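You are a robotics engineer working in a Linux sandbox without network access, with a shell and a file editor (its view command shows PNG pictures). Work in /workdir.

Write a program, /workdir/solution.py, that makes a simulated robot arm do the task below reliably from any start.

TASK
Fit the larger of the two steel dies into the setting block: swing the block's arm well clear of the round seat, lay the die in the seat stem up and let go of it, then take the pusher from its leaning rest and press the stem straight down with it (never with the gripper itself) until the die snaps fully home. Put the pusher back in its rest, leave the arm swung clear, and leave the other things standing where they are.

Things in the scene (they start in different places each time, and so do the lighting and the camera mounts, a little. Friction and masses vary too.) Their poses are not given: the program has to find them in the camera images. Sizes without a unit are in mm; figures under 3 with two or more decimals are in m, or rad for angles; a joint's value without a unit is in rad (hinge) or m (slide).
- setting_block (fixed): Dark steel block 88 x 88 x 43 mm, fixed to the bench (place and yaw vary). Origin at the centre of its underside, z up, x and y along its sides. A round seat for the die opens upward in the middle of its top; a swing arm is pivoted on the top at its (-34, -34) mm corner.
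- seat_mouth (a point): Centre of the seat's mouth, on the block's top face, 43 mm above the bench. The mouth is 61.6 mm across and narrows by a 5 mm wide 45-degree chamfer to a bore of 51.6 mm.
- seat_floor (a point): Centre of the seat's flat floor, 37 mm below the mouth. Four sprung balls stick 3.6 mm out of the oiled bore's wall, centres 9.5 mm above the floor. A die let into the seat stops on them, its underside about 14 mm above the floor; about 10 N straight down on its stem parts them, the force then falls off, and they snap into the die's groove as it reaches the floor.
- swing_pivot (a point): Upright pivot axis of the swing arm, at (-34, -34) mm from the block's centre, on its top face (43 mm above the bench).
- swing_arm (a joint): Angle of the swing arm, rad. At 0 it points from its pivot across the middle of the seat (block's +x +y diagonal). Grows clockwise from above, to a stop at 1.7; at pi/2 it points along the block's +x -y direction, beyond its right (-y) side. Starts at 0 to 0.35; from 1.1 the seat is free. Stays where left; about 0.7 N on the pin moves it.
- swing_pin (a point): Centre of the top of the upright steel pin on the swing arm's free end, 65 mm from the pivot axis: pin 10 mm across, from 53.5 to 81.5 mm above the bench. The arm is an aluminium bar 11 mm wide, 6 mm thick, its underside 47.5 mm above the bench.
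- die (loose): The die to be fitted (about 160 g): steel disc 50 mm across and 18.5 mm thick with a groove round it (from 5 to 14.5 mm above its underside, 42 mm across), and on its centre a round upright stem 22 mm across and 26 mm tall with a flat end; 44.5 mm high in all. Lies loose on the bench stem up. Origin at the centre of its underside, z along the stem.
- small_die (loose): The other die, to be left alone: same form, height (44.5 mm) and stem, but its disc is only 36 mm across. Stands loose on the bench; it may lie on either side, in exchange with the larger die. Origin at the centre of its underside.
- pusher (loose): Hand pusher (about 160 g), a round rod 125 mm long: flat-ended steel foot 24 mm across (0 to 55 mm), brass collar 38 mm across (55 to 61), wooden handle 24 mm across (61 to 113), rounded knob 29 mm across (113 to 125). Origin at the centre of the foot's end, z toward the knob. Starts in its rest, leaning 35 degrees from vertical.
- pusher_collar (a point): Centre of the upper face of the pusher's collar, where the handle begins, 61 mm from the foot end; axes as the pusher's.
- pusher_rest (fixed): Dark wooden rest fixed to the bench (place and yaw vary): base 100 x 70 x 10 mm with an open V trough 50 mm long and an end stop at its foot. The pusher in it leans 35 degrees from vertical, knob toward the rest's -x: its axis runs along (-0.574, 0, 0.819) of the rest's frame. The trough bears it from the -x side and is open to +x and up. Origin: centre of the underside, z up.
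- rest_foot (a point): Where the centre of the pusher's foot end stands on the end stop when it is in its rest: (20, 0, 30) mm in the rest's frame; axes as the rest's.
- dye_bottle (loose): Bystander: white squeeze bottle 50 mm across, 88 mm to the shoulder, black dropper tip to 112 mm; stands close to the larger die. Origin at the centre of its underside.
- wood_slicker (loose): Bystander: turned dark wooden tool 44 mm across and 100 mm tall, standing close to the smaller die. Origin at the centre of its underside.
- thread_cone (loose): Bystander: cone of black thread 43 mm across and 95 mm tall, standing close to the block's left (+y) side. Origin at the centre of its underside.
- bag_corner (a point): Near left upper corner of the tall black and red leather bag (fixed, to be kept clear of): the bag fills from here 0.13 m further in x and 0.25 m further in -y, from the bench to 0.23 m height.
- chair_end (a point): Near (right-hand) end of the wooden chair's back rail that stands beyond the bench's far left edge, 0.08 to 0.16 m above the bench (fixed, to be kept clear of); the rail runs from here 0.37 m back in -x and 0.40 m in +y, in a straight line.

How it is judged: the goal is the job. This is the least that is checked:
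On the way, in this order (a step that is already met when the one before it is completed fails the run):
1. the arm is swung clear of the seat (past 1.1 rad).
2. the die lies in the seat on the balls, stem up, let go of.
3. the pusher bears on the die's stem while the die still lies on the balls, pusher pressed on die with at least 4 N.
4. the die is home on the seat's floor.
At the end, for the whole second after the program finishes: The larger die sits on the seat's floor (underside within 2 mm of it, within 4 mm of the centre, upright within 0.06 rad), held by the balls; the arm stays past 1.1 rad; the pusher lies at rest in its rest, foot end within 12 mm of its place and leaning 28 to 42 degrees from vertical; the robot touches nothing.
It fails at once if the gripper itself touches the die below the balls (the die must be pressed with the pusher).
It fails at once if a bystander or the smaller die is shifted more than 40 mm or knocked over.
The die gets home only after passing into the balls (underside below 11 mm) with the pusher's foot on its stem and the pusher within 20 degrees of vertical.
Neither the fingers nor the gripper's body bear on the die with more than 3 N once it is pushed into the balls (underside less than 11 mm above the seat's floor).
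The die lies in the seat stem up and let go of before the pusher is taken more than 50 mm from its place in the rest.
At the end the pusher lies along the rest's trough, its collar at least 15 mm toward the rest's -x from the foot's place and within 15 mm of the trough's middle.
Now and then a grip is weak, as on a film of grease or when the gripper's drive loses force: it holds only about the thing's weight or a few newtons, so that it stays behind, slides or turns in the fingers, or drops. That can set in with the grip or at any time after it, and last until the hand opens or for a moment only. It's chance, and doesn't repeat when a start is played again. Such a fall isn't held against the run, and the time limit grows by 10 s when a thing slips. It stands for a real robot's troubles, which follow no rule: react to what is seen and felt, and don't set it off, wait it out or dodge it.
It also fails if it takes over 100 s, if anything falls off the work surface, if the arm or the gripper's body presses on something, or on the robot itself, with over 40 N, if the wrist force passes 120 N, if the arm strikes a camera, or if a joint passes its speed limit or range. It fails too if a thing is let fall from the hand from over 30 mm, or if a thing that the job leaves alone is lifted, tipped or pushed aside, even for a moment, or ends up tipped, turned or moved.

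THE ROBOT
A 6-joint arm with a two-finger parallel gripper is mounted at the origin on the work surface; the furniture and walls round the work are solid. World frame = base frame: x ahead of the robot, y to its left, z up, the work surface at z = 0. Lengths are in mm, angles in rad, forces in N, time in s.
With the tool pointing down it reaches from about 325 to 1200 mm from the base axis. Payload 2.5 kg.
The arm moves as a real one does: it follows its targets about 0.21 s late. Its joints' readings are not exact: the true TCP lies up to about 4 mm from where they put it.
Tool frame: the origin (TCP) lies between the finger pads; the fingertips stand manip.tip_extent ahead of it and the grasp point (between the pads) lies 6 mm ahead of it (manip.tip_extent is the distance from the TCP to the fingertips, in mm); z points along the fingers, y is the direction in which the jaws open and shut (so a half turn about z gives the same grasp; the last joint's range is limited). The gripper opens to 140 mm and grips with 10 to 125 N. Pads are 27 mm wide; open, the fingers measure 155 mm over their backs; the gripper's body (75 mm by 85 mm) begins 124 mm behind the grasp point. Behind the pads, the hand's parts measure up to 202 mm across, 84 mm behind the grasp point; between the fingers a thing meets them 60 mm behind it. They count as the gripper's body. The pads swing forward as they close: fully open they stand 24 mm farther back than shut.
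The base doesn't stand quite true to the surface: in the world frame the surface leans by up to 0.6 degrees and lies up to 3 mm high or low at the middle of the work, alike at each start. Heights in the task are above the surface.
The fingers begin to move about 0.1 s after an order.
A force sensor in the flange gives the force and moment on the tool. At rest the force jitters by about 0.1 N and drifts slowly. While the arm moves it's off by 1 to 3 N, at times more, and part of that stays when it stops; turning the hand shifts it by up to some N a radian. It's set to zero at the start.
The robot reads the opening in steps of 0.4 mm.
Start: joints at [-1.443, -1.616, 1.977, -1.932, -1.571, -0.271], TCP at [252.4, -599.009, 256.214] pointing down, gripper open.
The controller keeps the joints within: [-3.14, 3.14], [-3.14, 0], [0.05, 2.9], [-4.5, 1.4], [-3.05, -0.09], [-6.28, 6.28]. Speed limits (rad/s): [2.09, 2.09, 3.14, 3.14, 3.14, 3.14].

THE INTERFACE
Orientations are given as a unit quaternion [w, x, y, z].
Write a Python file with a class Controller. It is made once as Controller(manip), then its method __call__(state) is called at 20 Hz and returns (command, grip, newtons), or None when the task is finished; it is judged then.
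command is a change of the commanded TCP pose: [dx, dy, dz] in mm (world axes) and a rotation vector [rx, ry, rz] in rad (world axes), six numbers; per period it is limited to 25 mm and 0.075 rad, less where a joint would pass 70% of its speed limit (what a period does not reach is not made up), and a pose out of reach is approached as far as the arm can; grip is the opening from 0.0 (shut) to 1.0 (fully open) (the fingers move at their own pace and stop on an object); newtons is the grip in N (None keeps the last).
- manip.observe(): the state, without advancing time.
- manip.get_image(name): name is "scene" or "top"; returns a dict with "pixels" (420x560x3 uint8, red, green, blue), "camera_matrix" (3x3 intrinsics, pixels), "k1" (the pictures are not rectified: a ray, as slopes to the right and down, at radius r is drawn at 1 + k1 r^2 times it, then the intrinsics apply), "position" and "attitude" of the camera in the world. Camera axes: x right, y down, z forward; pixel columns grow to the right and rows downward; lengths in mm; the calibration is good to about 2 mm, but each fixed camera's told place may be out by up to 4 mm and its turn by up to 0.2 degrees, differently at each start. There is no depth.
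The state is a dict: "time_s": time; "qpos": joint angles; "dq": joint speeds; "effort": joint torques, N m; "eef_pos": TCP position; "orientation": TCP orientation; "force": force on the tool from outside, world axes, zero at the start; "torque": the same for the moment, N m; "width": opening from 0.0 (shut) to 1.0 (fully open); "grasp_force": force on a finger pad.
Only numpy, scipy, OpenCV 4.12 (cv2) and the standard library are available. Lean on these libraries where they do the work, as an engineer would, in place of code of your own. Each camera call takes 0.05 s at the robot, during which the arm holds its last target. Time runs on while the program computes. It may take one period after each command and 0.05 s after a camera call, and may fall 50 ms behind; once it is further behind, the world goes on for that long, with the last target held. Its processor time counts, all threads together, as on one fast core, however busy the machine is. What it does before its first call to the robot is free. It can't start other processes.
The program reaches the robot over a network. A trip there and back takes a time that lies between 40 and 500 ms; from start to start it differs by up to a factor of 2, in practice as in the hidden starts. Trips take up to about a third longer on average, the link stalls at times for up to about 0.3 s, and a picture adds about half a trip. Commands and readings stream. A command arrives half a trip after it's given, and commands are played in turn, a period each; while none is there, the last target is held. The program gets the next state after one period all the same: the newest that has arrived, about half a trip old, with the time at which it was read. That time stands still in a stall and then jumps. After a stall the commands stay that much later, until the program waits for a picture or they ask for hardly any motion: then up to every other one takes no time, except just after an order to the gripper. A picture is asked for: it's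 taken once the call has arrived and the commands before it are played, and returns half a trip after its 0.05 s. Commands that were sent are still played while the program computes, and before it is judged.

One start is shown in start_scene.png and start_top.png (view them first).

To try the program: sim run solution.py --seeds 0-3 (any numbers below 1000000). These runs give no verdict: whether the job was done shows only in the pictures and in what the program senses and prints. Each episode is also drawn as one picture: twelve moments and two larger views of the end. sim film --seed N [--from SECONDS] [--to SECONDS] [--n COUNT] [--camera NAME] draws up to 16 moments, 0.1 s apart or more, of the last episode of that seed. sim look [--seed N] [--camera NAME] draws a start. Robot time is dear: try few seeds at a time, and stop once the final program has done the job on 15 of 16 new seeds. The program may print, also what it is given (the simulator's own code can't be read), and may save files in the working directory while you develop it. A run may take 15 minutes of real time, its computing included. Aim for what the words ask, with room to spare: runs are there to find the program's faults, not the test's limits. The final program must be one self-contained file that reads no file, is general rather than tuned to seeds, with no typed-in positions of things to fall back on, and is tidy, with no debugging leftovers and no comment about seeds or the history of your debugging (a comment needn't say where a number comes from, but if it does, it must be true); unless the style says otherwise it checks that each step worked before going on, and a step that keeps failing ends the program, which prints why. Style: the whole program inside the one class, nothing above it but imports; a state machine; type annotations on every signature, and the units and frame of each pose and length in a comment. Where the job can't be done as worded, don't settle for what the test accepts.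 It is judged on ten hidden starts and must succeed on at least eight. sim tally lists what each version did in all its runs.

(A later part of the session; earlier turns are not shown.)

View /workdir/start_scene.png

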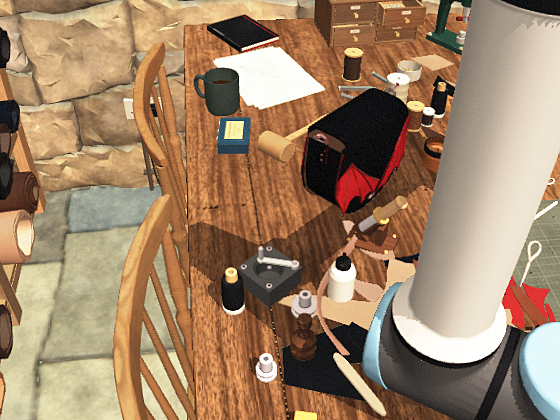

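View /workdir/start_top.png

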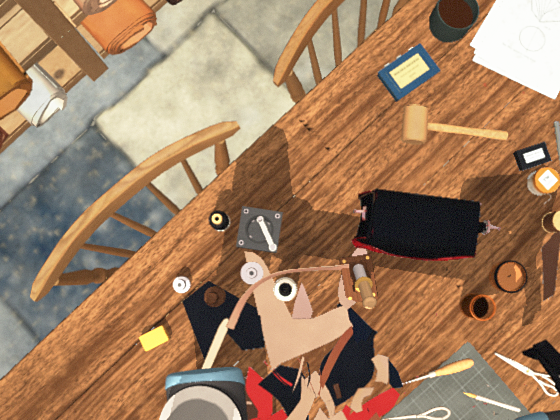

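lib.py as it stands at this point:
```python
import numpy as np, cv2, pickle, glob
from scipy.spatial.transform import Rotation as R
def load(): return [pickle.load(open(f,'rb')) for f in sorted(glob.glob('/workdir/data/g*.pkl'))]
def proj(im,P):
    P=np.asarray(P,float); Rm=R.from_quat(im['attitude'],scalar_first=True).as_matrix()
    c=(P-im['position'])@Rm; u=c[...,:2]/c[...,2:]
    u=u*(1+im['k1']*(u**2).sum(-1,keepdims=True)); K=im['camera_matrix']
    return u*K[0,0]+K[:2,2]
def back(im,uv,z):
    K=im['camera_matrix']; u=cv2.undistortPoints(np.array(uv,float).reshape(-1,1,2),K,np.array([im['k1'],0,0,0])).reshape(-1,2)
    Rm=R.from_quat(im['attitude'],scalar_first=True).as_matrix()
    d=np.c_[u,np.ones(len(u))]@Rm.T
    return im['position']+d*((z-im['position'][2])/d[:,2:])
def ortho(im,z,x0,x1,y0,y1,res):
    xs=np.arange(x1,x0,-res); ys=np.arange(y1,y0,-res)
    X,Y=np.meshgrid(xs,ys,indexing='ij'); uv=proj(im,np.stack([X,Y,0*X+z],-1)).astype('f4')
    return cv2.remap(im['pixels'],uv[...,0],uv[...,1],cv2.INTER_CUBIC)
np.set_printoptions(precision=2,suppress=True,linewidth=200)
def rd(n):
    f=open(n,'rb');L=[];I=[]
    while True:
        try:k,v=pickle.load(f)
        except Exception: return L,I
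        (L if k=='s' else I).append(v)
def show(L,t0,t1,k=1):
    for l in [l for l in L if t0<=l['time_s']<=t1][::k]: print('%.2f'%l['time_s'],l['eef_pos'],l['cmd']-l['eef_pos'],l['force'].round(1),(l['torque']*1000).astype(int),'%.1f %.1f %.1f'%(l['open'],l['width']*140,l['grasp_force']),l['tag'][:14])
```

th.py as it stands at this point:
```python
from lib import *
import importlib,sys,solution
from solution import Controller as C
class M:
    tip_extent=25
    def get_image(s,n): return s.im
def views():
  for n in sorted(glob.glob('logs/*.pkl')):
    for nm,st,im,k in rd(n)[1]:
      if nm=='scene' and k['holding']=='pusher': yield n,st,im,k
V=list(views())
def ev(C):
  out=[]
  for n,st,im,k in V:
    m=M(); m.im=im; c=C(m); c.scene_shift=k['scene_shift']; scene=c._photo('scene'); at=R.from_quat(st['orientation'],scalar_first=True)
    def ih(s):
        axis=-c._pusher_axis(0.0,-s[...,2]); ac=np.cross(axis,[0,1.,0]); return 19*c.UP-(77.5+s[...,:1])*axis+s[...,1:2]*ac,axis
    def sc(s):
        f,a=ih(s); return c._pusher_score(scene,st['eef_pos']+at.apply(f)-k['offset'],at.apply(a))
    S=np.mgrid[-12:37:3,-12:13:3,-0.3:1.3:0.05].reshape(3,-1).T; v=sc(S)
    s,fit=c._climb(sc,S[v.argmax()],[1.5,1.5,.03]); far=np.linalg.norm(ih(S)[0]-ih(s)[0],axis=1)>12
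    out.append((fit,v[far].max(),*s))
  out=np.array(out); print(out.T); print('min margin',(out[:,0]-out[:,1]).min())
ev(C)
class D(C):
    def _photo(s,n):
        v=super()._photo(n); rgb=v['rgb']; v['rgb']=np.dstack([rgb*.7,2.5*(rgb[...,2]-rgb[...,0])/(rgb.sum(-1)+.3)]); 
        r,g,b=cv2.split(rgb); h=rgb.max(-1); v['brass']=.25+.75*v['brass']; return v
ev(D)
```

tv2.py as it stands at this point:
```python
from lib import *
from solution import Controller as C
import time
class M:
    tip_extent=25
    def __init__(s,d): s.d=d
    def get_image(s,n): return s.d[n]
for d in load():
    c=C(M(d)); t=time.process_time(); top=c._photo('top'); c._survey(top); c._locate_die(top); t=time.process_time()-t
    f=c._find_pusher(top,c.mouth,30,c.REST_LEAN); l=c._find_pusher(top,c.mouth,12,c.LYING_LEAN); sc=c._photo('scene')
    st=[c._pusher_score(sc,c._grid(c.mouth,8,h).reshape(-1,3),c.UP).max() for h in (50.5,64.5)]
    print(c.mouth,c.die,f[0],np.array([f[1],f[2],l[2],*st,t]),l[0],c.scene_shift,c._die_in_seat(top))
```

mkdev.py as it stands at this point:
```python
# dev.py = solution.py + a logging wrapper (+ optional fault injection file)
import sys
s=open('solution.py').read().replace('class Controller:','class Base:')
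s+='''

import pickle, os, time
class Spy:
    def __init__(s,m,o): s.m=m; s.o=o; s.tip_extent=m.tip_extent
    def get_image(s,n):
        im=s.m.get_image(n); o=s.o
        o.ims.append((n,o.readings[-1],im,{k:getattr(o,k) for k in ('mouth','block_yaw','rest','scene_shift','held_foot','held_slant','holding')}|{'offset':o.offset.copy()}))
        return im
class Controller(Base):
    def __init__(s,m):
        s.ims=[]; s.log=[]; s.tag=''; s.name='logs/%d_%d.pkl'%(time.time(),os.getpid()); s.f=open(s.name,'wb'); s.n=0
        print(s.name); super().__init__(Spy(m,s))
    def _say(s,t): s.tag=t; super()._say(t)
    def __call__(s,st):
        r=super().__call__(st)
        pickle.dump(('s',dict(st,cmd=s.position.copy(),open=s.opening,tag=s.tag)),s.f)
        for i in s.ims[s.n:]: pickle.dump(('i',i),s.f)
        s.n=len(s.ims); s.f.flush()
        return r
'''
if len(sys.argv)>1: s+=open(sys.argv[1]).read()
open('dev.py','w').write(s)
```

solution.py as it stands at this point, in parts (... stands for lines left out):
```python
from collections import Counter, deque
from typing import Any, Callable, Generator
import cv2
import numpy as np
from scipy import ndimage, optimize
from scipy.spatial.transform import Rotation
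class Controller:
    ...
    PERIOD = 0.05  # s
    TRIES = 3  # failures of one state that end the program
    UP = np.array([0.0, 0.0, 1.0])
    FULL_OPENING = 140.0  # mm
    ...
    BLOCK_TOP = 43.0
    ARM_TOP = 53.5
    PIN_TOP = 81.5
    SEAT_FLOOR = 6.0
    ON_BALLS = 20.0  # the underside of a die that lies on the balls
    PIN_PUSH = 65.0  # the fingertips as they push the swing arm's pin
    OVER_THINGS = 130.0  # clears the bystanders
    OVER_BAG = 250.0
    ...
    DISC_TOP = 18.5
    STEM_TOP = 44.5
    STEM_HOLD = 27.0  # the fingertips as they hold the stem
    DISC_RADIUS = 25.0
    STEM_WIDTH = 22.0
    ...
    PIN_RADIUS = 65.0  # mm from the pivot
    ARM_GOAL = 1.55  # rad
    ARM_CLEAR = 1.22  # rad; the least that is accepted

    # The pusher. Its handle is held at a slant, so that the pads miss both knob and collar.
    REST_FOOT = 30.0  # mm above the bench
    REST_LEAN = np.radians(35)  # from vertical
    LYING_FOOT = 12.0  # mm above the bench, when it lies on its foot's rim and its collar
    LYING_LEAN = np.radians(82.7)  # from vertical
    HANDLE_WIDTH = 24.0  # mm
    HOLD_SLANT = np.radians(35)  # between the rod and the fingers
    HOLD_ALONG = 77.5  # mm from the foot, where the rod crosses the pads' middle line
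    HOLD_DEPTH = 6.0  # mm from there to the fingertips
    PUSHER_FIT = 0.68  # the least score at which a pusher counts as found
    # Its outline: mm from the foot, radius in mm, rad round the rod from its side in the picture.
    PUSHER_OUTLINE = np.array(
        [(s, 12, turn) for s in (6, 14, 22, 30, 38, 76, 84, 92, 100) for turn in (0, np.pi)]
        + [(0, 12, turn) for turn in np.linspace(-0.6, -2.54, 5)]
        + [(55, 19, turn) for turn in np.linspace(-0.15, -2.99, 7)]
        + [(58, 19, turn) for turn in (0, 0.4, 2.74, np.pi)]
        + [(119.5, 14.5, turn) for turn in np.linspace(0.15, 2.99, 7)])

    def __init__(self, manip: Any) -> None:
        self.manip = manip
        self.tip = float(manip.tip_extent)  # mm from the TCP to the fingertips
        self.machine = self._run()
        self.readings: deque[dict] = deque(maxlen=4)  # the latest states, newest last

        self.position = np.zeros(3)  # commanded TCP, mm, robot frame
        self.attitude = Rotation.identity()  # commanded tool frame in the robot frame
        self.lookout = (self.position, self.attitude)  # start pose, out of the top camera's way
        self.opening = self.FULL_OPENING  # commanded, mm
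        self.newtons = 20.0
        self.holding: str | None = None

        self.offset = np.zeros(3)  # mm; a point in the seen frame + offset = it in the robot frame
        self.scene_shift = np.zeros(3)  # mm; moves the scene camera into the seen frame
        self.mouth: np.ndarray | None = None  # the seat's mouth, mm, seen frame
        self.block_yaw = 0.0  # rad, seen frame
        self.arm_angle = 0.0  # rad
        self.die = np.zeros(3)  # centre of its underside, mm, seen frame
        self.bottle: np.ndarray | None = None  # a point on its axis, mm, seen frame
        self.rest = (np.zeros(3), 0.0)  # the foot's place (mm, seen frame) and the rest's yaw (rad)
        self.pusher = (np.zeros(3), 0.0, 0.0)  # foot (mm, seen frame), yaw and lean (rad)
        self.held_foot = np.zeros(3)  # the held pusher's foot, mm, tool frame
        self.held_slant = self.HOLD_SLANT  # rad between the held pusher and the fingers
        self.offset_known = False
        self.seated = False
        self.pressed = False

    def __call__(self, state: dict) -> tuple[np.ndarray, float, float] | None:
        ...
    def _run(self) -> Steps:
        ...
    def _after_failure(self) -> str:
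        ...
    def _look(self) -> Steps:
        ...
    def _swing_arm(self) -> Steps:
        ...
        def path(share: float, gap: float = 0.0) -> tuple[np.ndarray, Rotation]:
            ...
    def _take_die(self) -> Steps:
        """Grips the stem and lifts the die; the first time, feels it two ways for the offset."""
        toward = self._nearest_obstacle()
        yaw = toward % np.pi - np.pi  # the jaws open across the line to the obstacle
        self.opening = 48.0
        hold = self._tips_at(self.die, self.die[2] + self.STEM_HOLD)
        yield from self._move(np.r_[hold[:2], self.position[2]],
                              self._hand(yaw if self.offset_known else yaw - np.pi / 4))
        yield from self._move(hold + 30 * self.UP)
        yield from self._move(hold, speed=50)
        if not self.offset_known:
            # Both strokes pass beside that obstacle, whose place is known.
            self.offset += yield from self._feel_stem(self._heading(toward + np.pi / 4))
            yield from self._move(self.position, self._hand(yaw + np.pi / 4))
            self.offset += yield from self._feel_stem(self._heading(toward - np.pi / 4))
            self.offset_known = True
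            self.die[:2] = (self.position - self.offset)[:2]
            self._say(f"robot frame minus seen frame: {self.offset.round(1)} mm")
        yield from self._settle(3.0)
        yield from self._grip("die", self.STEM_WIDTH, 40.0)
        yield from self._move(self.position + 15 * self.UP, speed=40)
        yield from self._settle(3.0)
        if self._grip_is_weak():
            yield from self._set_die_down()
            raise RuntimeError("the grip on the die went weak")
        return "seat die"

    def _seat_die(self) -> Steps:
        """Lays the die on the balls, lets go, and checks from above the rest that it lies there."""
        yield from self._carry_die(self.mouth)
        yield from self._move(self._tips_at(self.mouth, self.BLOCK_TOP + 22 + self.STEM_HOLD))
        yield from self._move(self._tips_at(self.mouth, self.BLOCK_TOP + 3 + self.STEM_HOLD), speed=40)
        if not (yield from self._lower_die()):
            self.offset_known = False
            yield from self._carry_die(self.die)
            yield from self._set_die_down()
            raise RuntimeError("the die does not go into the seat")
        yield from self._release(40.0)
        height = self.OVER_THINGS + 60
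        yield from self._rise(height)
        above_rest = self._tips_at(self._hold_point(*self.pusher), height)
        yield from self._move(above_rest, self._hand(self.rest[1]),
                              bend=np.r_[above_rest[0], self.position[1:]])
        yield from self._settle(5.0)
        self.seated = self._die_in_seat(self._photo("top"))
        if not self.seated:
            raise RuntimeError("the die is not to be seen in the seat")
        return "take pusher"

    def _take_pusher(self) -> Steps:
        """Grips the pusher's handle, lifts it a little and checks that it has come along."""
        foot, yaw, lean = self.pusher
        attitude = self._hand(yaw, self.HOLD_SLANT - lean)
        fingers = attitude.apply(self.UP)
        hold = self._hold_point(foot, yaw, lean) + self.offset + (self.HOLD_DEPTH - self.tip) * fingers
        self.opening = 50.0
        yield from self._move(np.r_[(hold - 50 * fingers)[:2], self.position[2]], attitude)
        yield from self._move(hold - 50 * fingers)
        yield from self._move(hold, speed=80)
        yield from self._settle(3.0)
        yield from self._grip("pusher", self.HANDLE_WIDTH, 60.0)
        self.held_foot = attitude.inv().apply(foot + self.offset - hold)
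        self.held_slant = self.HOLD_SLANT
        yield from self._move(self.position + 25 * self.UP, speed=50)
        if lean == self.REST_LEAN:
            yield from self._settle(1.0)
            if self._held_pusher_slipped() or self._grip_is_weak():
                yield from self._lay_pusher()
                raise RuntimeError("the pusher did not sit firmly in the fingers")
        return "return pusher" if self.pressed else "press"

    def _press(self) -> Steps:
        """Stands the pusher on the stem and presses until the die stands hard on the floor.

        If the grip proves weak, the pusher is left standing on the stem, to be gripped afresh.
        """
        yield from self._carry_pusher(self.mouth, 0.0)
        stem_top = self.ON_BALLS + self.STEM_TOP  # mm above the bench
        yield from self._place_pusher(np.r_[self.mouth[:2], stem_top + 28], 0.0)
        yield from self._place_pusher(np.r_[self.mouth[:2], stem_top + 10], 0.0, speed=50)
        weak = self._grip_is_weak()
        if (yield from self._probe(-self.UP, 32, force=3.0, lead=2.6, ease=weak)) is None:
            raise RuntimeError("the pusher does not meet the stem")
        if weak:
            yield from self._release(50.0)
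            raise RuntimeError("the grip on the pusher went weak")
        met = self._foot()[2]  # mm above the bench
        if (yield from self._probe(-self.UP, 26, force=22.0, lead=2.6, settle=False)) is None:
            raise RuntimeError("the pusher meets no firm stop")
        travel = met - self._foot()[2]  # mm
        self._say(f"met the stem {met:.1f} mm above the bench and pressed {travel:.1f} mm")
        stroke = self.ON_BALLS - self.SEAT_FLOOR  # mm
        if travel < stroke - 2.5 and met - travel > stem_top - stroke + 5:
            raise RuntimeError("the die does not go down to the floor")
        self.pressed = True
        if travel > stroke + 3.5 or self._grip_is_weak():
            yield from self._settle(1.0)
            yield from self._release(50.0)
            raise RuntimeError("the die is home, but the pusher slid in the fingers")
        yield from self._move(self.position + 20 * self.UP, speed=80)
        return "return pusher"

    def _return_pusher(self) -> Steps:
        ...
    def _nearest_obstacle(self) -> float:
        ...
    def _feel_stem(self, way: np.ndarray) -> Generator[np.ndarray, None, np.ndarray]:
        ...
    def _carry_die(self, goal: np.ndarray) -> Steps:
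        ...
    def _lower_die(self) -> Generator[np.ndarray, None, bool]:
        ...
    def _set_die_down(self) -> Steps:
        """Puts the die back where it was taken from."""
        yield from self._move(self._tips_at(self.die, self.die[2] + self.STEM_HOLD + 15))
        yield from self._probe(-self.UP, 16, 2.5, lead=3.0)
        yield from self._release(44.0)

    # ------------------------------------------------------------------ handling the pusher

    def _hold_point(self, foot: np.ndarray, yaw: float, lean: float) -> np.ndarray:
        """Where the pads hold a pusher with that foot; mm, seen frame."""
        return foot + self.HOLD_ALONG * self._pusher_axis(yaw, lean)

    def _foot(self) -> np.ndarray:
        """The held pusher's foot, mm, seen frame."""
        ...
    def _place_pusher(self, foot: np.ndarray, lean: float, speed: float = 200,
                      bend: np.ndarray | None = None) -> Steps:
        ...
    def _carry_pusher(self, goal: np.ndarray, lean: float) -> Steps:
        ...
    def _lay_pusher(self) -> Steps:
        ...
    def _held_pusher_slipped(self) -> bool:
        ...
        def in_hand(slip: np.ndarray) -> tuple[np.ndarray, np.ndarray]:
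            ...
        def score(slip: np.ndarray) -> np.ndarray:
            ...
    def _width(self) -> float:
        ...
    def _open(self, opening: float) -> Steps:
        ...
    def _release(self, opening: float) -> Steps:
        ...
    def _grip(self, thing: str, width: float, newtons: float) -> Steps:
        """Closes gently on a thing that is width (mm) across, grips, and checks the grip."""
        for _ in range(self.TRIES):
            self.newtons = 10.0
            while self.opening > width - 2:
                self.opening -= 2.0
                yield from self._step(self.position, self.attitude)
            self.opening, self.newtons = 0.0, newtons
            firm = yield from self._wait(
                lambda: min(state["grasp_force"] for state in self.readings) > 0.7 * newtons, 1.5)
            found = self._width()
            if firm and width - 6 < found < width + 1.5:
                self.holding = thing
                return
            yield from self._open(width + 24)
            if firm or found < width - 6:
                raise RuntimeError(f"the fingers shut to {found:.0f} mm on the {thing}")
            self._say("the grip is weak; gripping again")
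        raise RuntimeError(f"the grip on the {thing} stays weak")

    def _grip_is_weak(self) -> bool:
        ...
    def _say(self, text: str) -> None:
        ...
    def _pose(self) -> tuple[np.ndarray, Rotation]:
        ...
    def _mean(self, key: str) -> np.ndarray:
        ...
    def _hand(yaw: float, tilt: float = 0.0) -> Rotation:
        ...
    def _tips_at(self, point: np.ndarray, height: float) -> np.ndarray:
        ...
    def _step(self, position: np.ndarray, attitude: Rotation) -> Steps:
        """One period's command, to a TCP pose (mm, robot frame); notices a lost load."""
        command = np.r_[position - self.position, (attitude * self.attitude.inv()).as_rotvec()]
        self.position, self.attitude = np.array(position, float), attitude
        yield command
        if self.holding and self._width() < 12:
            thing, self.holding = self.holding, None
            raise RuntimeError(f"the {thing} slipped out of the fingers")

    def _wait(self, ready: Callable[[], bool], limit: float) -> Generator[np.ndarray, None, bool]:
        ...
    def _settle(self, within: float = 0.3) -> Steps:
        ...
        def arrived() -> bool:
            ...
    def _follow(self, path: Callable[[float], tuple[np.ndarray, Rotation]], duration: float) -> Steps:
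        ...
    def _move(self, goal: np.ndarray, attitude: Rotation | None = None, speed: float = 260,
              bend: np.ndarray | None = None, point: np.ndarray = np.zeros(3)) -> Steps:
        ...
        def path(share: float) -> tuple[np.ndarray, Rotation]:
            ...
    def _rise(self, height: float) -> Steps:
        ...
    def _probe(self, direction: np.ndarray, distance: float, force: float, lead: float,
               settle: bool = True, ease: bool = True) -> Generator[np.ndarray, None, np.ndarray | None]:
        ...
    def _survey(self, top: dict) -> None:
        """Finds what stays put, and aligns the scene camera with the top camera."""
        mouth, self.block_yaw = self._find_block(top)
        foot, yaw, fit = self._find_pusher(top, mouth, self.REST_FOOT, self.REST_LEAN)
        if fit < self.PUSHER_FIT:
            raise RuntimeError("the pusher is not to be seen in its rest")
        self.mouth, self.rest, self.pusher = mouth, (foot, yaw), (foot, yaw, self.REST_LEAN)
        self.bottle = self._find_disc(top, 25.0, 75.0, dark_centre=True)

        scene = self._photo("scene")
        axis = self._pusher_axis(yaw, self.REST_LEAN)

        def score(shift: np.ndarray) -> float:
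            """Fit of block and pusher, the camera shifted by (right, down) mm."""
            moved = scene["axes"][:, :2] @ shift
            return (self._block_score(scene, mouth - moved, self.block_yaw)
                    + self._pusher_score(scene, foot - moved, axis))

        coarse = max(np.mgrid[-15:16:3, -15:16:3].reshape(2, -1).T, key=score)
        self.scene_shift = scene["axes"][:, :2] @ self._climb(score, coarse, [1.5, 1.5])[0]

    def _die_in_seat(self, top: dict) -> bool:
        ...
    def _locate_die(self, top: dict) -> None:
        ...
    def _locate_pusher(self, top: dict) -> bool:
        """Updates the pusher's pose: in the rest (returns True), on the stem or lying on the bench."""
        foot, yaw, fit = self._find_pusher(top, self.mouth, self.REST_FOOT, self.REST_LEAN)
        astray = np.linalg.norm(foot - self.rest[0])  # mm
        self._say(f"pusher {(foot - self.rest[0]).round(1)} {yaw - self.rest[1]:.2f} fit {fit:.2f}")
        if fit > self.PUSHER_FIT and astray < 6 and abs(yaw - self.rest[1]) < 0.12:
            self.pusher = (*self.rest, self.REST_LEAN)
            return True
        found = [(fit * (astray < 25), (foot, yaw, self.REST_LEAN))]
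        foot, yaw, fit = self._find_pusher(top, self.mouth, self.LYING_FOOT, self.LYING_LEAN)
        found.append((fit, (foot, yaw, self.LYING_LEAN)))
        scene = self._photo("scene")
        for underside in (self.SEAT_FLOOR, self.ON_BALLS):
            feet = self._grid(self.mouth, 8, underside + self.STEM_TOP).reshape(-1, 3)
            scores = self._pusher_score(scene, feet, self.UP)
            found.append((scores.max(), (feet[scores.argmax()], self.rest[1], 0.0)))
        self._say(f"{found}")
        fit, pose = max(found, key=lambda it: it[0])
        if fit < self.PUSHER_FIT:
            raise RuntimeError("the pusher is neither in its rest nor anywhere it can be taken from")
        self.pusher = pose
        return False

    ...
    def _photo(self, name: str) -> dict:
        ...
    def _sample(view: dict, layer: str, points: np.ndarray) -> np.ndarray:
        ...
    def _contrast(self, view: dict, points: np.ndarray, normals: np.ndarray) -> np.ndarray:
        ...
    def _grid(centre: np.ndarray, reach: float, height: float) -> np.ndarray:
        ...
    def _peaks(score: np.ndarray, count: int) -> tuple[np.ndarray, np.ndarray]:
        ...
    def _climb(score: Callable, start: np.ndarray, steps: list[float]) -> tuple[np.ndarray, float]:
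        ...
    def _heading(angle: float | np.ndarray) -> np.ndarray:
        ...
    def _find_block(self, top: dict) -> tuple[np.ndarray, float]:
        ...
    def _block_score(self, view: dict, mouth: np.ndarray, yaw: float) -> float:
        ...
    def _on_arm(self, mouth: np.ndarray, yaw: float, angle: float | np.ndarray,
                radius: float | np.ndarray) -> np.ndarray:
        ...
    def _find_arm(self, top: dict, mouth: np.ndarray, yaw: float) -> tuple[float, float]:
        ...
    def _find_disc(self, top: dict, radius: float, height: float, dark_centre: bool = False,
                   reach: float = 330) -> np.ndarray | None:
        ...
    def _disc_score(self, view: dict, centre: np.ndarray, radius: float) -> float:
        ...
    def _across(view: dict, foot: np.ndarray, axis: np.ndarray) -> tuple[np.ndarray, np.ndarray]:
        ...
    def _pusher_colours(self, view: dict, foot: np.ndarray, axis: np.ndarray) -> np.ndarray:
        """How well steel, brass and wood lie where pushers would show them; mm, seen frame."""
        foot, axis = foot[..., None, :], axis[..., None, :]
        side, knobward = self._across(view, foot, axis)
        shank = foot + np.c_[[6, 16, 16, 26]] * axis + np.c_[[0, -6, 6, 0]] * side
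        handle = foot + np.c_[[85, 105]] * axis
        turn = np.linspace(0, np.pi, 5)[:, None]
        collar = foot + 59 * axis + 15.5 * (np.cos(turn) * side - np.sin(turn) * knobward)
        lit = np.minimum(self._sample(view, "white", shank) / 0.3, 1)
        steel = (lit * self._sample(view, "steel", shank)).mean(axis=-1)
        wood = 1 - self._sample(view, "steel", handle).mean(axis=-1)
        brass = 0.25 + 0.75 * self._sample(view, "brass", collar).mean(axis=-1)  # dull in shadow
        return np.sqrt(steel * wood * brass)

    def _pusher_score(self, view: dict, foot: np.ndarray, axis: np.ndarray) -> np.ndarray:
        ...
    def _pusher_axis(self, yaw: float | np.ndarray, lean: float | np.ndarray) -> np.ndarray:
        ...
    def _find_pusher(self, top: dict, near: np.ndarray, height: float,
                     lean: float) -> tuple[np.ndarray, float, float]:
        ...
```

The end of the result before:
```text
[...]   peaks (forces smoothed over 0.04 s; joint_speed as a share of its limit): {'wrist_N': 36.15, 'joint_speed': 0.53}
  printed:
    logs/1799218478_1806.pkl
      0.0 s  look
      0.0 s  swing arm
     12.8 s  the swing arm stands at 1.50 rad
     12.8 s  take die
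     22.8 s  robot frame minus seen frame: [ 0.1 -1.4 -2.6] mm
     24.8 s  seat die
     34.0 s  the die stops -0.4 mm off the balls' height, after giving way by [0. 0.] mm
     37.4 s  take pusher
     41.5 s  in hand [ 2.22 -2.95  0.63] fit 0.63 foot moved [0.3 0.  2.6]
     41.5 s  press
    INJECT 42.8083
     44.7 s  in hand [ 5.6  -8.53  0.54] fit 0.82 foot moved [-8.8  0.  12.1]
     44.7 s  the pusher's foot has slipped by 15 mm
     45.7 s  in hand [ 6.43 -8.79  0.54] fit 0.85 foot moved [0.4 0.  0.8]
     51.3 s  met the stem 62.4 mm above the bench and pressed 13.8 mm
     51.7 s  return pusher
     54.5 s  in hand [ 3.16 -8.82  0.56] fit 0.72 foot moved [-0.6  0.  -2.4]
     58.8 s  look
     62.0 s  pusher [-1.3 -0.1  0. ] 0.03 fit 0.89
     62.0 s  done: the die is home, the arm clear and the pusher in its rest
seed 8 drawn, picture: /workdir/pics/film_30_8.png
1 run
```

```bash
cd /workdir; python3 -c "
from lib import *
T=[]
for n in ('1799218163_1737','1799218225_1756'):
  L,I=rd('logs/'+n+'.pkl'); im=[i for i in I if i[0]=='top'][-1][2]
  T.append(cv2.resize(im['pixels'][120:350,130:430,::-1],None,fx=3,fy=3,interpolation=cv2.INTER_CUBIC))
cv2.imwrite('t.png',np.hstack(T))
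"; sim film --seed 6 --from 24.8 --to 26.5 --n 12;  sim film --seed 5 --from 42 --to 44 --n 12
```

View /workdir/t.png

```text
picture: /workdir/pics/part_3_6.png
picture: /workdir/pics/part_4_5.png
```

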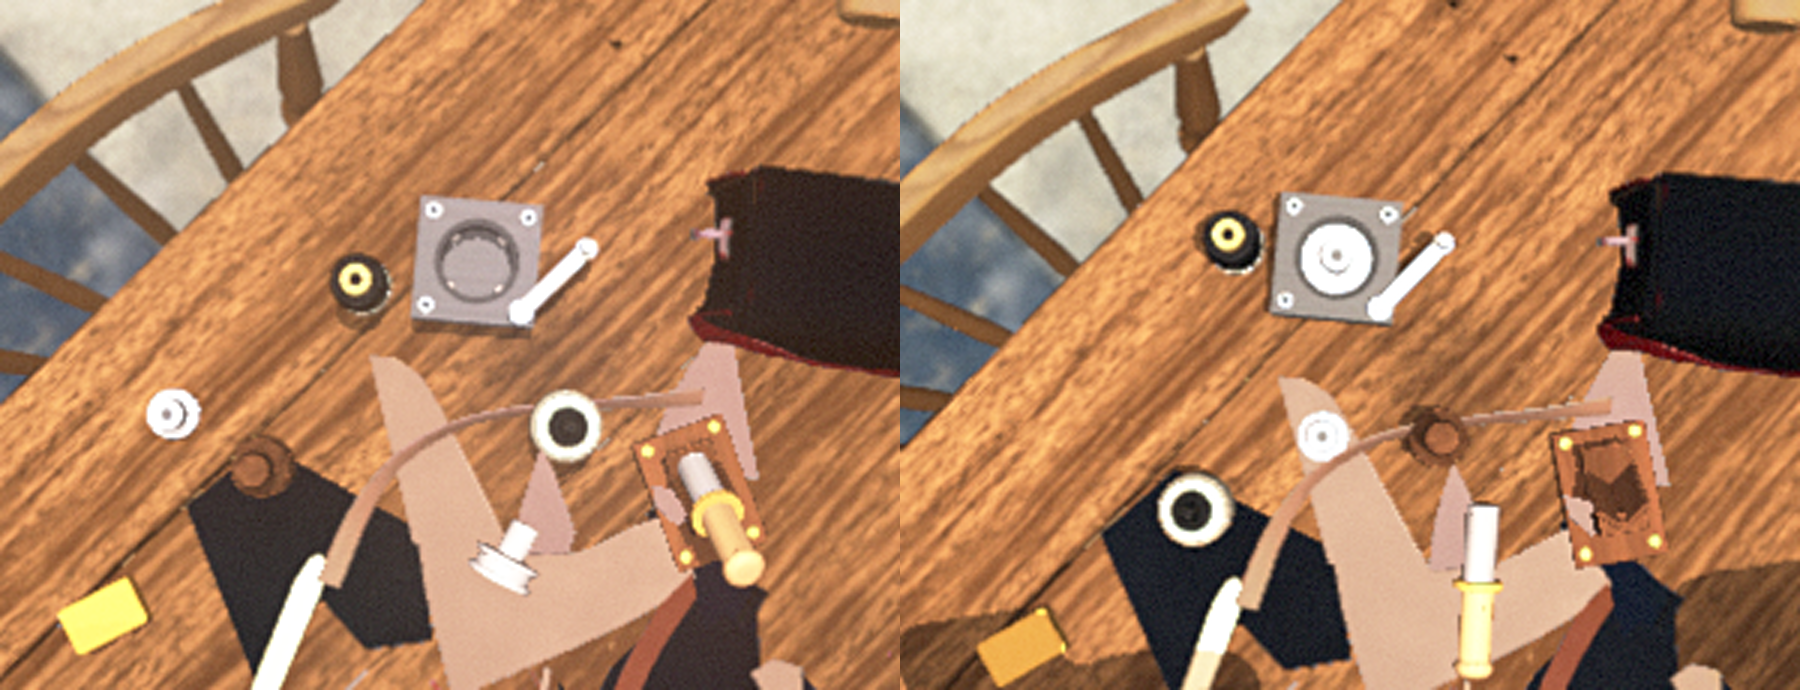

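```bash
cd /workdir; cat > tl.py <<'E'
from lib import *
from solution import Controller as C
class M:
    tip_extent=25
    def get_image(s,n): return s.im
L,I=rd('logs/1799218225_1756.pkl'); _,st,im,k=[i for i in I if i[0]=='top'][-1]
m=M(); m.im=im; c=C(m); top=c._photo('top')
print(c._find_pusher(top,k['mouth'],12,c.LYING_LEAN))
f=back(im,[(130+583/3,120+505/3)],12)[0]; print(f)
print(c._climb(lambda p:c._pusher_score(top,np.r_[p[:2],12],c._pusher_axis(p[2],c.LYING_LEAN)),np.r_[f[:2],-.05],[2,2,.05]))
cv2.imwrite('t.png',cv2.resize(np.hstack([top['brass'],top['steel']])*255,None,fx=1.6,fy=1.6))
print(im['pixels'][316,284:296],im['pixels'][325,284:296])
E
python3 tl.py; python3 -c "
from lib import *
L,I=rd('logs/1799218318_1781.pkl'); show(L,21.7,24.4,2)"
```

View /workdir/t.png

```text
(array([611.21, -56.  ,  12.  ]), np.float64(-1.2292907169061005), np.float64(0.5104727745056152))
[ 396.24 -177.04   12.  ]
(array([ 395.5 , -176.22,    0.01]), np.float64(0.5401946306228638))
[[225 183 154]
 [224 183 153]
 [227 189 155]
 [224 182 152]
 [225 180 153]
 [224 183 152]
 [228 189 161]
 [225 184 154]
 [225 180 152]
 [222 177 149]
 [224 182 153]
 [224 182 153]] [[227 186 158]
 [226 186 155]
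 [224 185 154]
 [227 184 156]
 [226 184 154]
 [227 186 155]
 [229 189 161]
 [226 184 153]
 [228 186 158]
 [229 189 159]
 [226 186 157]
 [228 187 156]]
21.72 [434.96 -89.61  49.47] [0.03 0.   0.01] [-2.3  1.5 -0. ] [25 50 28] 24.0 34.2 0.0 robot frame mi
21.82 [434.97 -89.59  49.48] [ 0.01 -0.01 -0.  ] [-2.1  1.4  0.3] [29 52 27] 20.0 30.0 0.0 robot frame mi
21.93 [434.98 -89.59  49.48] [ 0.01 -0.02  0.  ] [-2.2  1.4 -0. ] [28 47 28] 0.0 26.2 0.0 robot frame mi
22.02 [434.97 -89.58  49.47] [ 0.01 -0.03  0.01] [-2.3  2.   0.2] [92  7 28] 0.0 22.0 0.1 robot frame mi
22.12 [435.2  -89.75  49.69] [-0.22  0.15 -0.21] [-2.8  1.7  4.2] [284 278  33] 0.0 19.0 39.3 robot frame mi
22.22 [435.21 -89.74  49.7 ] [-0.23  0.14 -0.22] [-2.8  1.8  4.3] [200 236  15] 0.0 19.0 39.3 robot frame mi
22.32 [435.12 -89.68  49.6 ] [-0.14  0.07  2.22] [-2.5  1.2 -0.1] [-57  47  19] 0.0 20.5 18.9 robot frame mi
22.43 [435.03 -89.61  49.51] [-0.05  0.01  7.47] [-1.8  0.7  0.4] [-60  -3  20] 0.0 20.9 12.7 robot frame mi
22.52 [434.89 -89.52  49.7 ] [ 0.09 -0.09 12.44] [-2.5  1.  -1.3] [20 43 23] 0.0 20.9 12.5 robot frame mi
22.62 [434.84 -89.49  51.15] [ 0.14 -0.11 13.33] [-2.   1.3 -1.4] [ 9 56 27] 0.0 20.9 12.0 robot frame mi
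22.73 [434.86 -89.53  54.86] [ 0.12 -0.08  9.62] [-1.9  1.2 -1.4] [-6 59 25] 0.0 20.9 10.5 robot frame mi
22.82 [434.93 -89.56  58.97] [ 0.05 -0.04  5.51] [-2.5  1.6 -0.2] [-15  77  23] 0.0 20.9 8.5 robot frame mi
22.92 [435.01 -89.6   61.76] [-0.02 -0.01  2.72] [-2.3  1.6 -1. ] [-3 66 36] 0.0 20.1 12.2 robot frame mi
23.02 [434.99 -89.58  63.38] [-0.   -0.03  1.1 ] [-2.5  1.8 -2. ] [46 60 27] 0.0 17.5 41.3 robot frame mi
23.12 [434.94 -89.55  63.99] [ 0.05 -0.05  0.49] [-2.6  1.7 -1.5] [19 56 35] 0.0 17.5 41.3 robot frame mi
23.23 [434.9  -89.52  64.21] [ 0.08 -0.08  0.27] [-2.1  2.  -1.6] [30 55 37] 0.0 17.5 41.3 robot frame mi
23.32 [434.9  -89.53  64.31] [ 0.09 -0.07 -1.03] [-2.4  1.7 -2.2] [21 51 35] 0.0 17.5 41.3 robot frame mi
23.43 [434.9  -89.53  64.38] [ 0.08 -0.07 -2.3 ] [-2.8  1.8 -2. ] [17 51 21] 0.0 17.5 41.3 robot frame mi
23.52 [434.89 -89.54  64.22] [ 0.09 -0.07 -3.  ] [-2.1  1.6 -2.1] [24 59 41] 0.0 17.5 41.3 robot frame mi
23.62 [434.91 -89.54  63.54] [ 0.07 -0.06 -3.  ] [-1.9  1.9 -2.2] [28 51 16] 0.0 17.5 41.3 robot frame mi
23.73 [434.91 -89.53  62.6 ] [ 0.08 -0.07 -3.  ] [-1.8  1.4 -1.3] [21 39 21] 0.0 17.5 41.3 robot frame mi
23.82 [435.18 -89.72  62.03] [-0.19  0.11  0.3 ] [-4.1  3.4 11.2] [513 783  42] 0.0 17.5 42.5 robot frame mi
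23.92 [435.71 -90.11  61.82] [-0.73  0.5   0.51] [-6.5  4.2 22.3] [ 929 1448   44] 44.0 17.5 43.5 robot frame mi
24.02 [436.31 -90.48  61.76] [-1.32  0.87  0.57] [-7.7  4.4 27. ] [1104 1646   38] 44.0 17.5 44.0 robot frame mi
24.12 [435.69 -90.07  61.84] [-0.71  0.47  0.49] [-2.8  1.9 -0.7] [ 74 116  33] 44.0 23.6 0.0 robot frame mi
24.23 [435.04 -89.62  61.83] [-0.06  0.01  1.88] [-1.9  1.9  0.2] [48 45 31] 44.0 43.7 0.0 look
24.32 [435.01 -89.62  62.11] [-0.03  0.01 11.86] [-2.1  1.9 -0.1] [36 46 31] 44.0 44.1 0.0 look
[ WARN:0@1.012] global loadsave.cpp:1063 imwrite_ Unsupported depth image for selected encoder is fallbacked to CV_8U.
```

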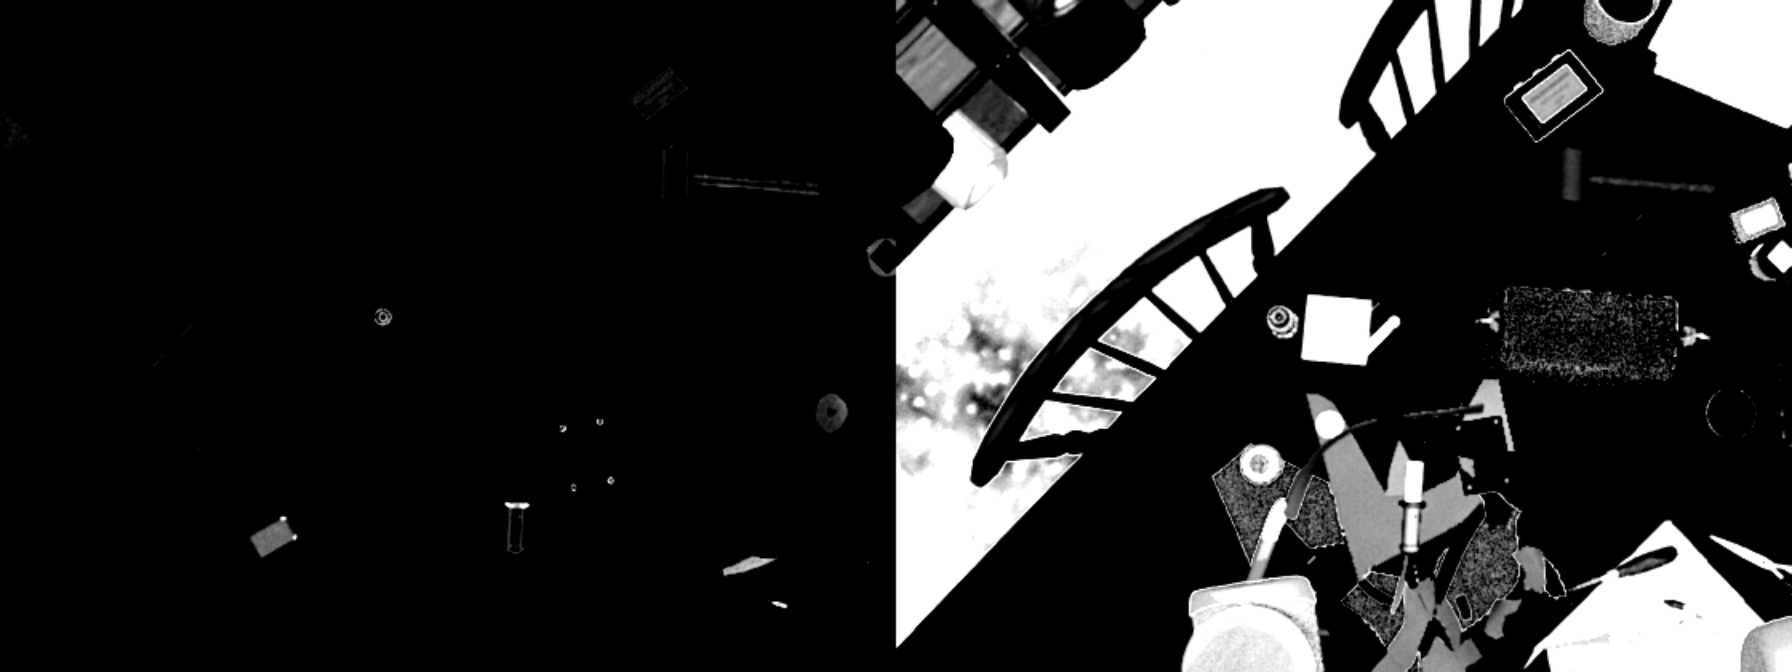

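```bash
cd /workdir; cat > ed.py <<'E'
s=open('solution.py').read()
def rep(a,b):
    global s
    assert s.count(a)==1,a
    s=s.replace(a,b)
def between(a,b,new):
    global s
    i=s.index(a); j=s.index(b,i); s=s[:i]+new+s[j:]
def save(): open('solution.py','w').write(s)
E
python3 - <<'E'
exec(open('ed.py').read())
rep('wood = 1 - self._sample(view, "steel", handle).mean(axis=-1)','wood = 1 - 0.6 * self._sample(view, "steel", handle).mean(axis=-1)  # pale in glare')
between("    HOLD_SLANT =","    PUSHER_FIT",'''    HOLD_SLANT = np.radians(35)  # between the rod and the fingers
    HOLD_ALONG = 77.5  # mm from the foot, where the rod crosses the pads' middle line
    HOLD_DEPTH = 6.0  # mm from there to the fingertips
    LYING_SLANT = np.radians(55)  # a pusher that lies on the bench is held more steeply
    LYING_ALONG = 85.0  # mm from the foot
''')
between("    def _take_pusher","    def _press",'''    def _take_pusher(self) -> Steps:
        """Grips the pusher's handle, lifts it a little and checks that it has come along."""
        foot, yaw, lean = self.pusher
        lying = lean == self.LYING_LEAN
        slant = self.LYING_SLANT if lying else self.HOLD_SLANT
        attitude = self._hand(yaw, slant - lean)
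        fingers = attitude.apply(self.UP)
        hold = self._hold_point() + self.offset + (self.HOLD_DEPTH - self.tip) * fingers  # TCP, mm
        if np.linalg.norm((hold - 350 * fingers)[:2]) < 300:  # the wrist, mm from the base axis
            raise RuntimeError("the pusher lies too near the robot's base to be taken")
        self.opening = 50.0
        yield from self._move(np.r_[(hold - 50 * fingers)[:2], self.position[2]], attitude)
        yield from self._move(hold - 50 * fingers)
        yield from self._move(hold, speed=80)
        yield from self._settle(3.0)
        yield from self._grip("pusher", self.HANDLE_WIDTH, 60.0)
        self.held_foot, self.held_slant = attitude.inv().apply(foot + self.offset - hold), slant
        yield from self._move(self.position + 25 * self.UP, speed=50)
        if lean == self.REST_LEAN:
            yield from self._settle(1.0)
            if self._held_pusher_slipped() or self.faltered:
                yield from self._lay_pusher()
                raise RuntimeError("the pusher did not sit firmly in the fingers")
        return "return pusher" if self.pressed and not lying else "press"

''')
rep('''        if travel > stroke + 3.5 or self._grip_is_weak():
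            yield from self._settle(1.0)
            yield from self._release(50.0)
            raise RuntimeError("the die is home, but the pusher slid in the fingers")
''','''        steep = self.held_slant > self.HOLD_SLANT + 0.2  # would tilt the hand into the bag at the rest
        if steep or travel > stroke + 3.5 or self._grip_is_weak():
            self.pusher = (np.r_[self._foot()[:2], stem_top - stroke], self.rest[1], 0.0)
            yield from self._settle(1.0)
            yield from self._release(50.0)
            if steep:
                return "take pusher"
            raise RuntimeError("the die is home, but the pusher slid in the fingers")
''')
rep("If the grip proves weak, the pusher is left","If the grip is weak or steep, the pusher is left")
between("    def _hold_point","    def _foot",'''    def _hold_point(self) -> np.ndarray:
        """Where the pads are to hold the pusher; mm, seen frame."""
        foot, yaw, lean = self.pusher
        along = self.LYING_ALONG if lean == self.LYING_LEAN else self.HOLD_ALONG
        return foot + along * self._pusher_axis(yaw, lean)

''')
rep("self._hold_point(*self.pusher)","self._hold_point()")
rep('''        if self._grip_is_weak():
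            yield from self._set_die_down()
            raise RuntimeError("the grip on the die went weak")''','''        if self.faltered:
            yield from self._set_die_down()
            raise RuntimeError("the die did not sit firmly in the fingers")''')
rep("                self.holding = thing\n","                self.holding, self.held_width, self.faltered = thing, found, False\n")
rep("        self.holding: str | None = None\n","""        self.holding: str | None = None
        self.held_width = 0.0  # mm; the opening when the grip was taken
        self.faltered = False  # whether the grip has weakened or shifted since
""")
rep('''        if self.holding and self._width() < 12:
''','''        if self.holding is None:
            return
        self.faltered |= self._grip_is_weak() or abs(self._width() - self.held_width) > 0.9
        if self._width() < 12:
''')
rep("notices a lost load","watches the grip")
rep('''        self._say(f"{found}")\n''','')
save()
E
python3 tl.py | head -3; python3 th.py | head -6; python3 tv2.py | cut -c70-130
mk(){ sed "s/COND/$2/; s/left=N;/left=$3;/; s/OPEN/$4/" inj.txt > i.tmp; python3 mkdev.py i.tmp; mv dev.py $1.py; }
mk injB "s.holding=='pusher' and s.tag=='press' and s.position[1]>-180" 6 34
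mk injC "s.holding=='pusher' and s.pressed" 30 40
mk injE "s.holding=='pusher' and s.tag=='return pusher' and s.position[1]<-150" 6 34
sim run injB.py --seeds 9 >b.out;  sim run injC.py --seeds 10 >c.out;sim run injE.py --seeds 11 >d.out;  cat b.out c.out d.out
```

```text
(array([ 396.27, -177.96,   12.  ]), np.float64(-0.12056237669531111), np.float64(0.625105619430542))
[ 396.24 -177.04   12.  ]
(array([ 396.33, -175.42,   -0.09]), np.float64(0.626301109790802))
[[ 0.77  0.84  0.8   0.86  0.74  0.74  0.61  0.64  1.03  0.95  0.72  0.86  0.67  0.7   0.83  0.69  0.76  0.93  0.77  0.63  0.65  0.71  0.7   0.63  0.83  0.85  0.72]
 [ 0.5   0.55  0.48  0.56  0.48  0.54  0.46  0.52  0.61  0.61  0.51  0.52  0.45  0.47  0.58  0.54  0.49  0.61  0.47  0.43  0.44  0.48  0.49  0.47  0.58  0.54  0.55]
 [ 2.69  3.    2.34  1.72  3.77  1.95  3.25  0.97  5.25  4.55  3.44  1.3   3.64  2.11  3.99  1.68  2.11  1.55  3.25  1.75  2.88 21.1  20.85  2.22  5.61  6.22  3.16]
 [-3.64 -2.44 -2.93 -1.58 -2.19 -0.81 -2.39 -1.62 -6.42 -5.46 -1.7  -2.17 -2.53 -2.3  -2.87 -2.42 -2.43 -2.74 -4.42 -2.9  -2.72 -2.35 -2.28 -2.95 -8.53 -8.74 -8.82]
 [ 0.63  0.65  0.63  0.63  0.63  0.62  0.64  0.63  0.62  0.63  0.62  0.63  0.63  0.63  0.63  0.63  0.64  0.64  0.67  0.63  0.62  0.58  0.58  0.63  0.54  0.54  0.56]]
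min margin 0.12064117193222046
 ] [0.63 0.92 0.57 0.42 0.42 0.92] [ 441.94 -278.91   12.  ] 
0.  ] [0.47 0.98 0.6  0.39 0.4  0.87] [ 475.12 -251.57   12. 
0.  ] [0.2  0.96 0.62 0.41 0.43 0.85] [ 460.96 -269.2    12. 
0.  ] [0.5  0.91 0.55 0.4  0.4  0.76] [ 451.7  -263.09   12. 
 ] [0.15 0.95 0.7  0.42 0.43 0.66] [ 337.41 -295.57   12.  ] 
 ] [0.25 0.95 0.64 0.43 0.44 0.76] [ 349.19 -296.83   12.  ] 
0.  ] [0.37 0.91 0.62 0.4  0.43 0.75] [ 339.02 -310.78   12. 
 ] [0.41 0.97 0.65 0.42 0.42 0.76] [ 450.46 -256.54   12.  ] 
 ] [0.38 0.92 0.7  0.42 0.41 0.8 ] [ 353.07 -337.39   12.  ] 
0.  ] [0.19 0.93 0.59 0.39 0.43 0.75] [ 474.59 -275.94   12. 
0.  ] [0.49 0.95 0.61 0.38 0.38 0.83] [ 444.58 -261.6    12. 
 ] [0.21 0.88 0.53 0.41 0.42 0.79] [500.26  31.86  12.  ] [-1
seed 9: ran (52.63 s, 1.17 s of it while the program computed)
  peaks (forces smoothed over 0.04 s; joint_speed as a share of its limit): {'wrist_N': 12.87, 'joint_speed': 0.51}
  printed:
    logs/1799218738_1966.pkl
      0.0 s  look
      0.0 s  swing arm
     12.5 s  the swing arm stands at 1.46 rad
     12.5 s  take die
     23.7 s  robot frame minus seen frame: [-7.4 -3.8 -2.8] mm
     25.8 s  seat die
     36.1 s  the die stops 0.6 mm off the balls' height, after giving way by [ 1.2 -0.1] mm
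     39.6 s  take pusher
     43.5 s  in hand [ 1.64 -2.19  0.63] fit 0.81 foot moved [ 0.4 -0.   1.8]
     43.5 s  press
    INJECT 45.2667
     45.9 s  'press' failed: the pusher slipped out of the fingers
     45.9 s  look
     49.1 s  pusher [-161.7 -224.6    0. ] -1.43 fit 0.55
     49.1 s  take pusher
     49.1 s  'take pusher' failed: the pusher lies too near the robot's base to be taken
     49.1 s  look
     49.1 s  pusher [-160.5 -226.2    0. ] -1.43 fit 0.55
     49.1 s  take pusher
     49.1 s  'take pusher' failed: the pusher lies too near the robot's base to be taken
     49.1 s  look
     49.1 s  pusher [-40.8  96.5   0. ] 0.05 fit 0.55
     49.1 s  take pusher
     49.1 s  'take pusher' failed: the pusher lies too near the robot's base to be taken
     49.1 s  giving up: 'take pusher' failed 3 times
seed 9 drawn, picture: /workdir/pics/film_31_9.png
1 run
seed 10: ran (70.8 s, 1.27 s of it while the program computed)
  peaks (forces smoothed over 0.04 s; joint_speed as a share of its limit): {'wrist_N': 33.37, 'joint_speed': 0.48}
  printed:
    logs/1799218852_1986.pkl
      0.0 s  look
      0.0 s  swing arm
     12.9 s  the swing arm stands at 1.44 rad
     12.9 s  take die
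     22.2 s  robot frame minus seen frame: [-1.  -3.8 -2.7] mm
     26.2 s  'take die' failed: the die did not sit firmly in the fingers
     26.2 s  look
     30.5 s  take die
     37.2 s  seat die
     46.6 s  the die stops -0.5 mm off the balls' height, after giving way by [0. 0.] mm
     50.7 s  take pusher
     54.5 s  in hand [ 1.7  -3.16  0.64] fit 0.71 foot moved [ 0.3 -0.   1.9]
     54.5 s  press
     57.5 s  in hand [ 2.52 -3.34  0.63] fit 0.78 foot moved [ 0.2 -0.   3. ]
     62.8 s  met the stem 66.1 mm above the bench and pressed 13.7 mm
    INJECT 62.825
     63.2 s  return pusher
     64.7 s  'return pusher' failed: the pusher slipped out of the fingers
     64.7 s  look
     67.7 s  pusher [152.4 123.9   0. ] -2.36 fit 0.63
     67.7 s  'look' failed: the pusher is neither in its rest nor anywhere it can be taken from
     67.7 s  look
     67.7 s  pusher [152.4 123.9   0. ] -2.36 fit 0.63
     67.7 s  'look' failed: the pusher is neither in its rest nor anywhere it can be taken from
     67.7 s  look
     67.7 s  pusher [152.7 123.7   0. ] -2.36 fit 0.63
     67.7 s  'look' failed: the pusher is neither in its rest nor anywhere it can be taken from
     67.7 s  giving up: 'look' failed 3 times
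seed 10 drawn, picture: /workdir/pics/film_32_10.png
1 run
seed 11: ran (65.86 s, 1.39 s of it while the program computed)
  peaks (forces smoothed over 0.04 s; joint_speed as a share of its limit): {'wrist_N': 32.89, 'joint_speed': 0.4}
  printed:
    logs/1799219001_2007.pkl
      0.0 s  look
      0.0 s  swing arm
     12.0 s  the swing arm stands at 1.52 rad
     12.0 s  take die
     20.6 s  robot frame minus seen frame: [ 5.4 -0.8 -2.8] mm
     22.5 s  seat die
     31.7 s  the die stops -0.6 mm off the balls' height, after giving way by [0. 0.] mm
     34.5 s  take pusher
     38.2 s  in hand [ 2.7  -4.17  0.67] fit 0.85 foot moved [ 2. -0.  2.]
     41.5 s  'take pusher' failed: the pusher did not sit firmly in the fingers
     41.5 s  look
     44.4 s  pusher [-0.2 -0.9  0. ] -0.02 fit 0.85
     44.4 s  take pusher
     50.1 s  in hand [ 0.34 -3.08  0.68] fit 0.82 foot moved [ 1.9 -0.  -0.9]
     50.1 s  press
     52.9 s  in hand [ 1.36 -4.44  0.67] fit 0.85 foot moved [ 1.3 -0.   0.9]
     58.0 s  met the stem 65.3 mm above the bench and pressed 13.7 mm
     58.3 s  return pusher
    INJECT 59.6333
     60.2 s  'return pusher' failed: the pusher slipped out of the fingers
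     60.2 s  look
     62.9 s  pusher [490.3 -82.2   0. ] 0.81 fit 0.52
     62.9 s  'look' failed: the pusher is neither in its rest nor anywhere it can be taken from
     62.9 s  look
     62.9 s  pusher [-26.5  95.5   0. ] -0.28 fit 0.50
     62.9 s  'look' failed: the pusher is neither in its rest nor anywhere it can be taken from
     62.9 s  look
     62.9 s  pusher [ 476.3 -153.9    0. ] -1.71 fit 0.55
     62.9 s  'look' failed: the pusher is neither in its rest nor anywhere it can be taken from
     62.9 s  giving up: 'look' failed 3 times
seed 11 drawn, picture: /workdir/pics/film_33_11.png
1 run
[ WARN:0@1.216] global loadsave.cpp:1063 imwrite_ Unsupported depth image for selected encoder is fallbacked to CV_8U.
Traceback (most recent call last):
  File "/workdir/th.py", line 29, in <module>
    ev(D)
    ~~^^^
  File "/workdir/th.py", line 15, in ev
    m=M(); m.im=im; c=C(m); c.scene_shift=k['scene_shift']; scene=c._photo('scene'); at=R.from_quat(st['orientation'],scalar_first=True)
                                                                  ~~~~~~~~^^^^^^^^^
  File "/workdir/th.py", line 27, in _photo
    v=super()._photo(n); rgb=v['rgb']; v['rgb']=np.dstack([rgb*.7,2.5*(rgb[...,2]-rgb[...,0])/(rgb.sum(-1)+.3)]);
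                             ~^^^^^^^
KeyError: 'rgb'
```

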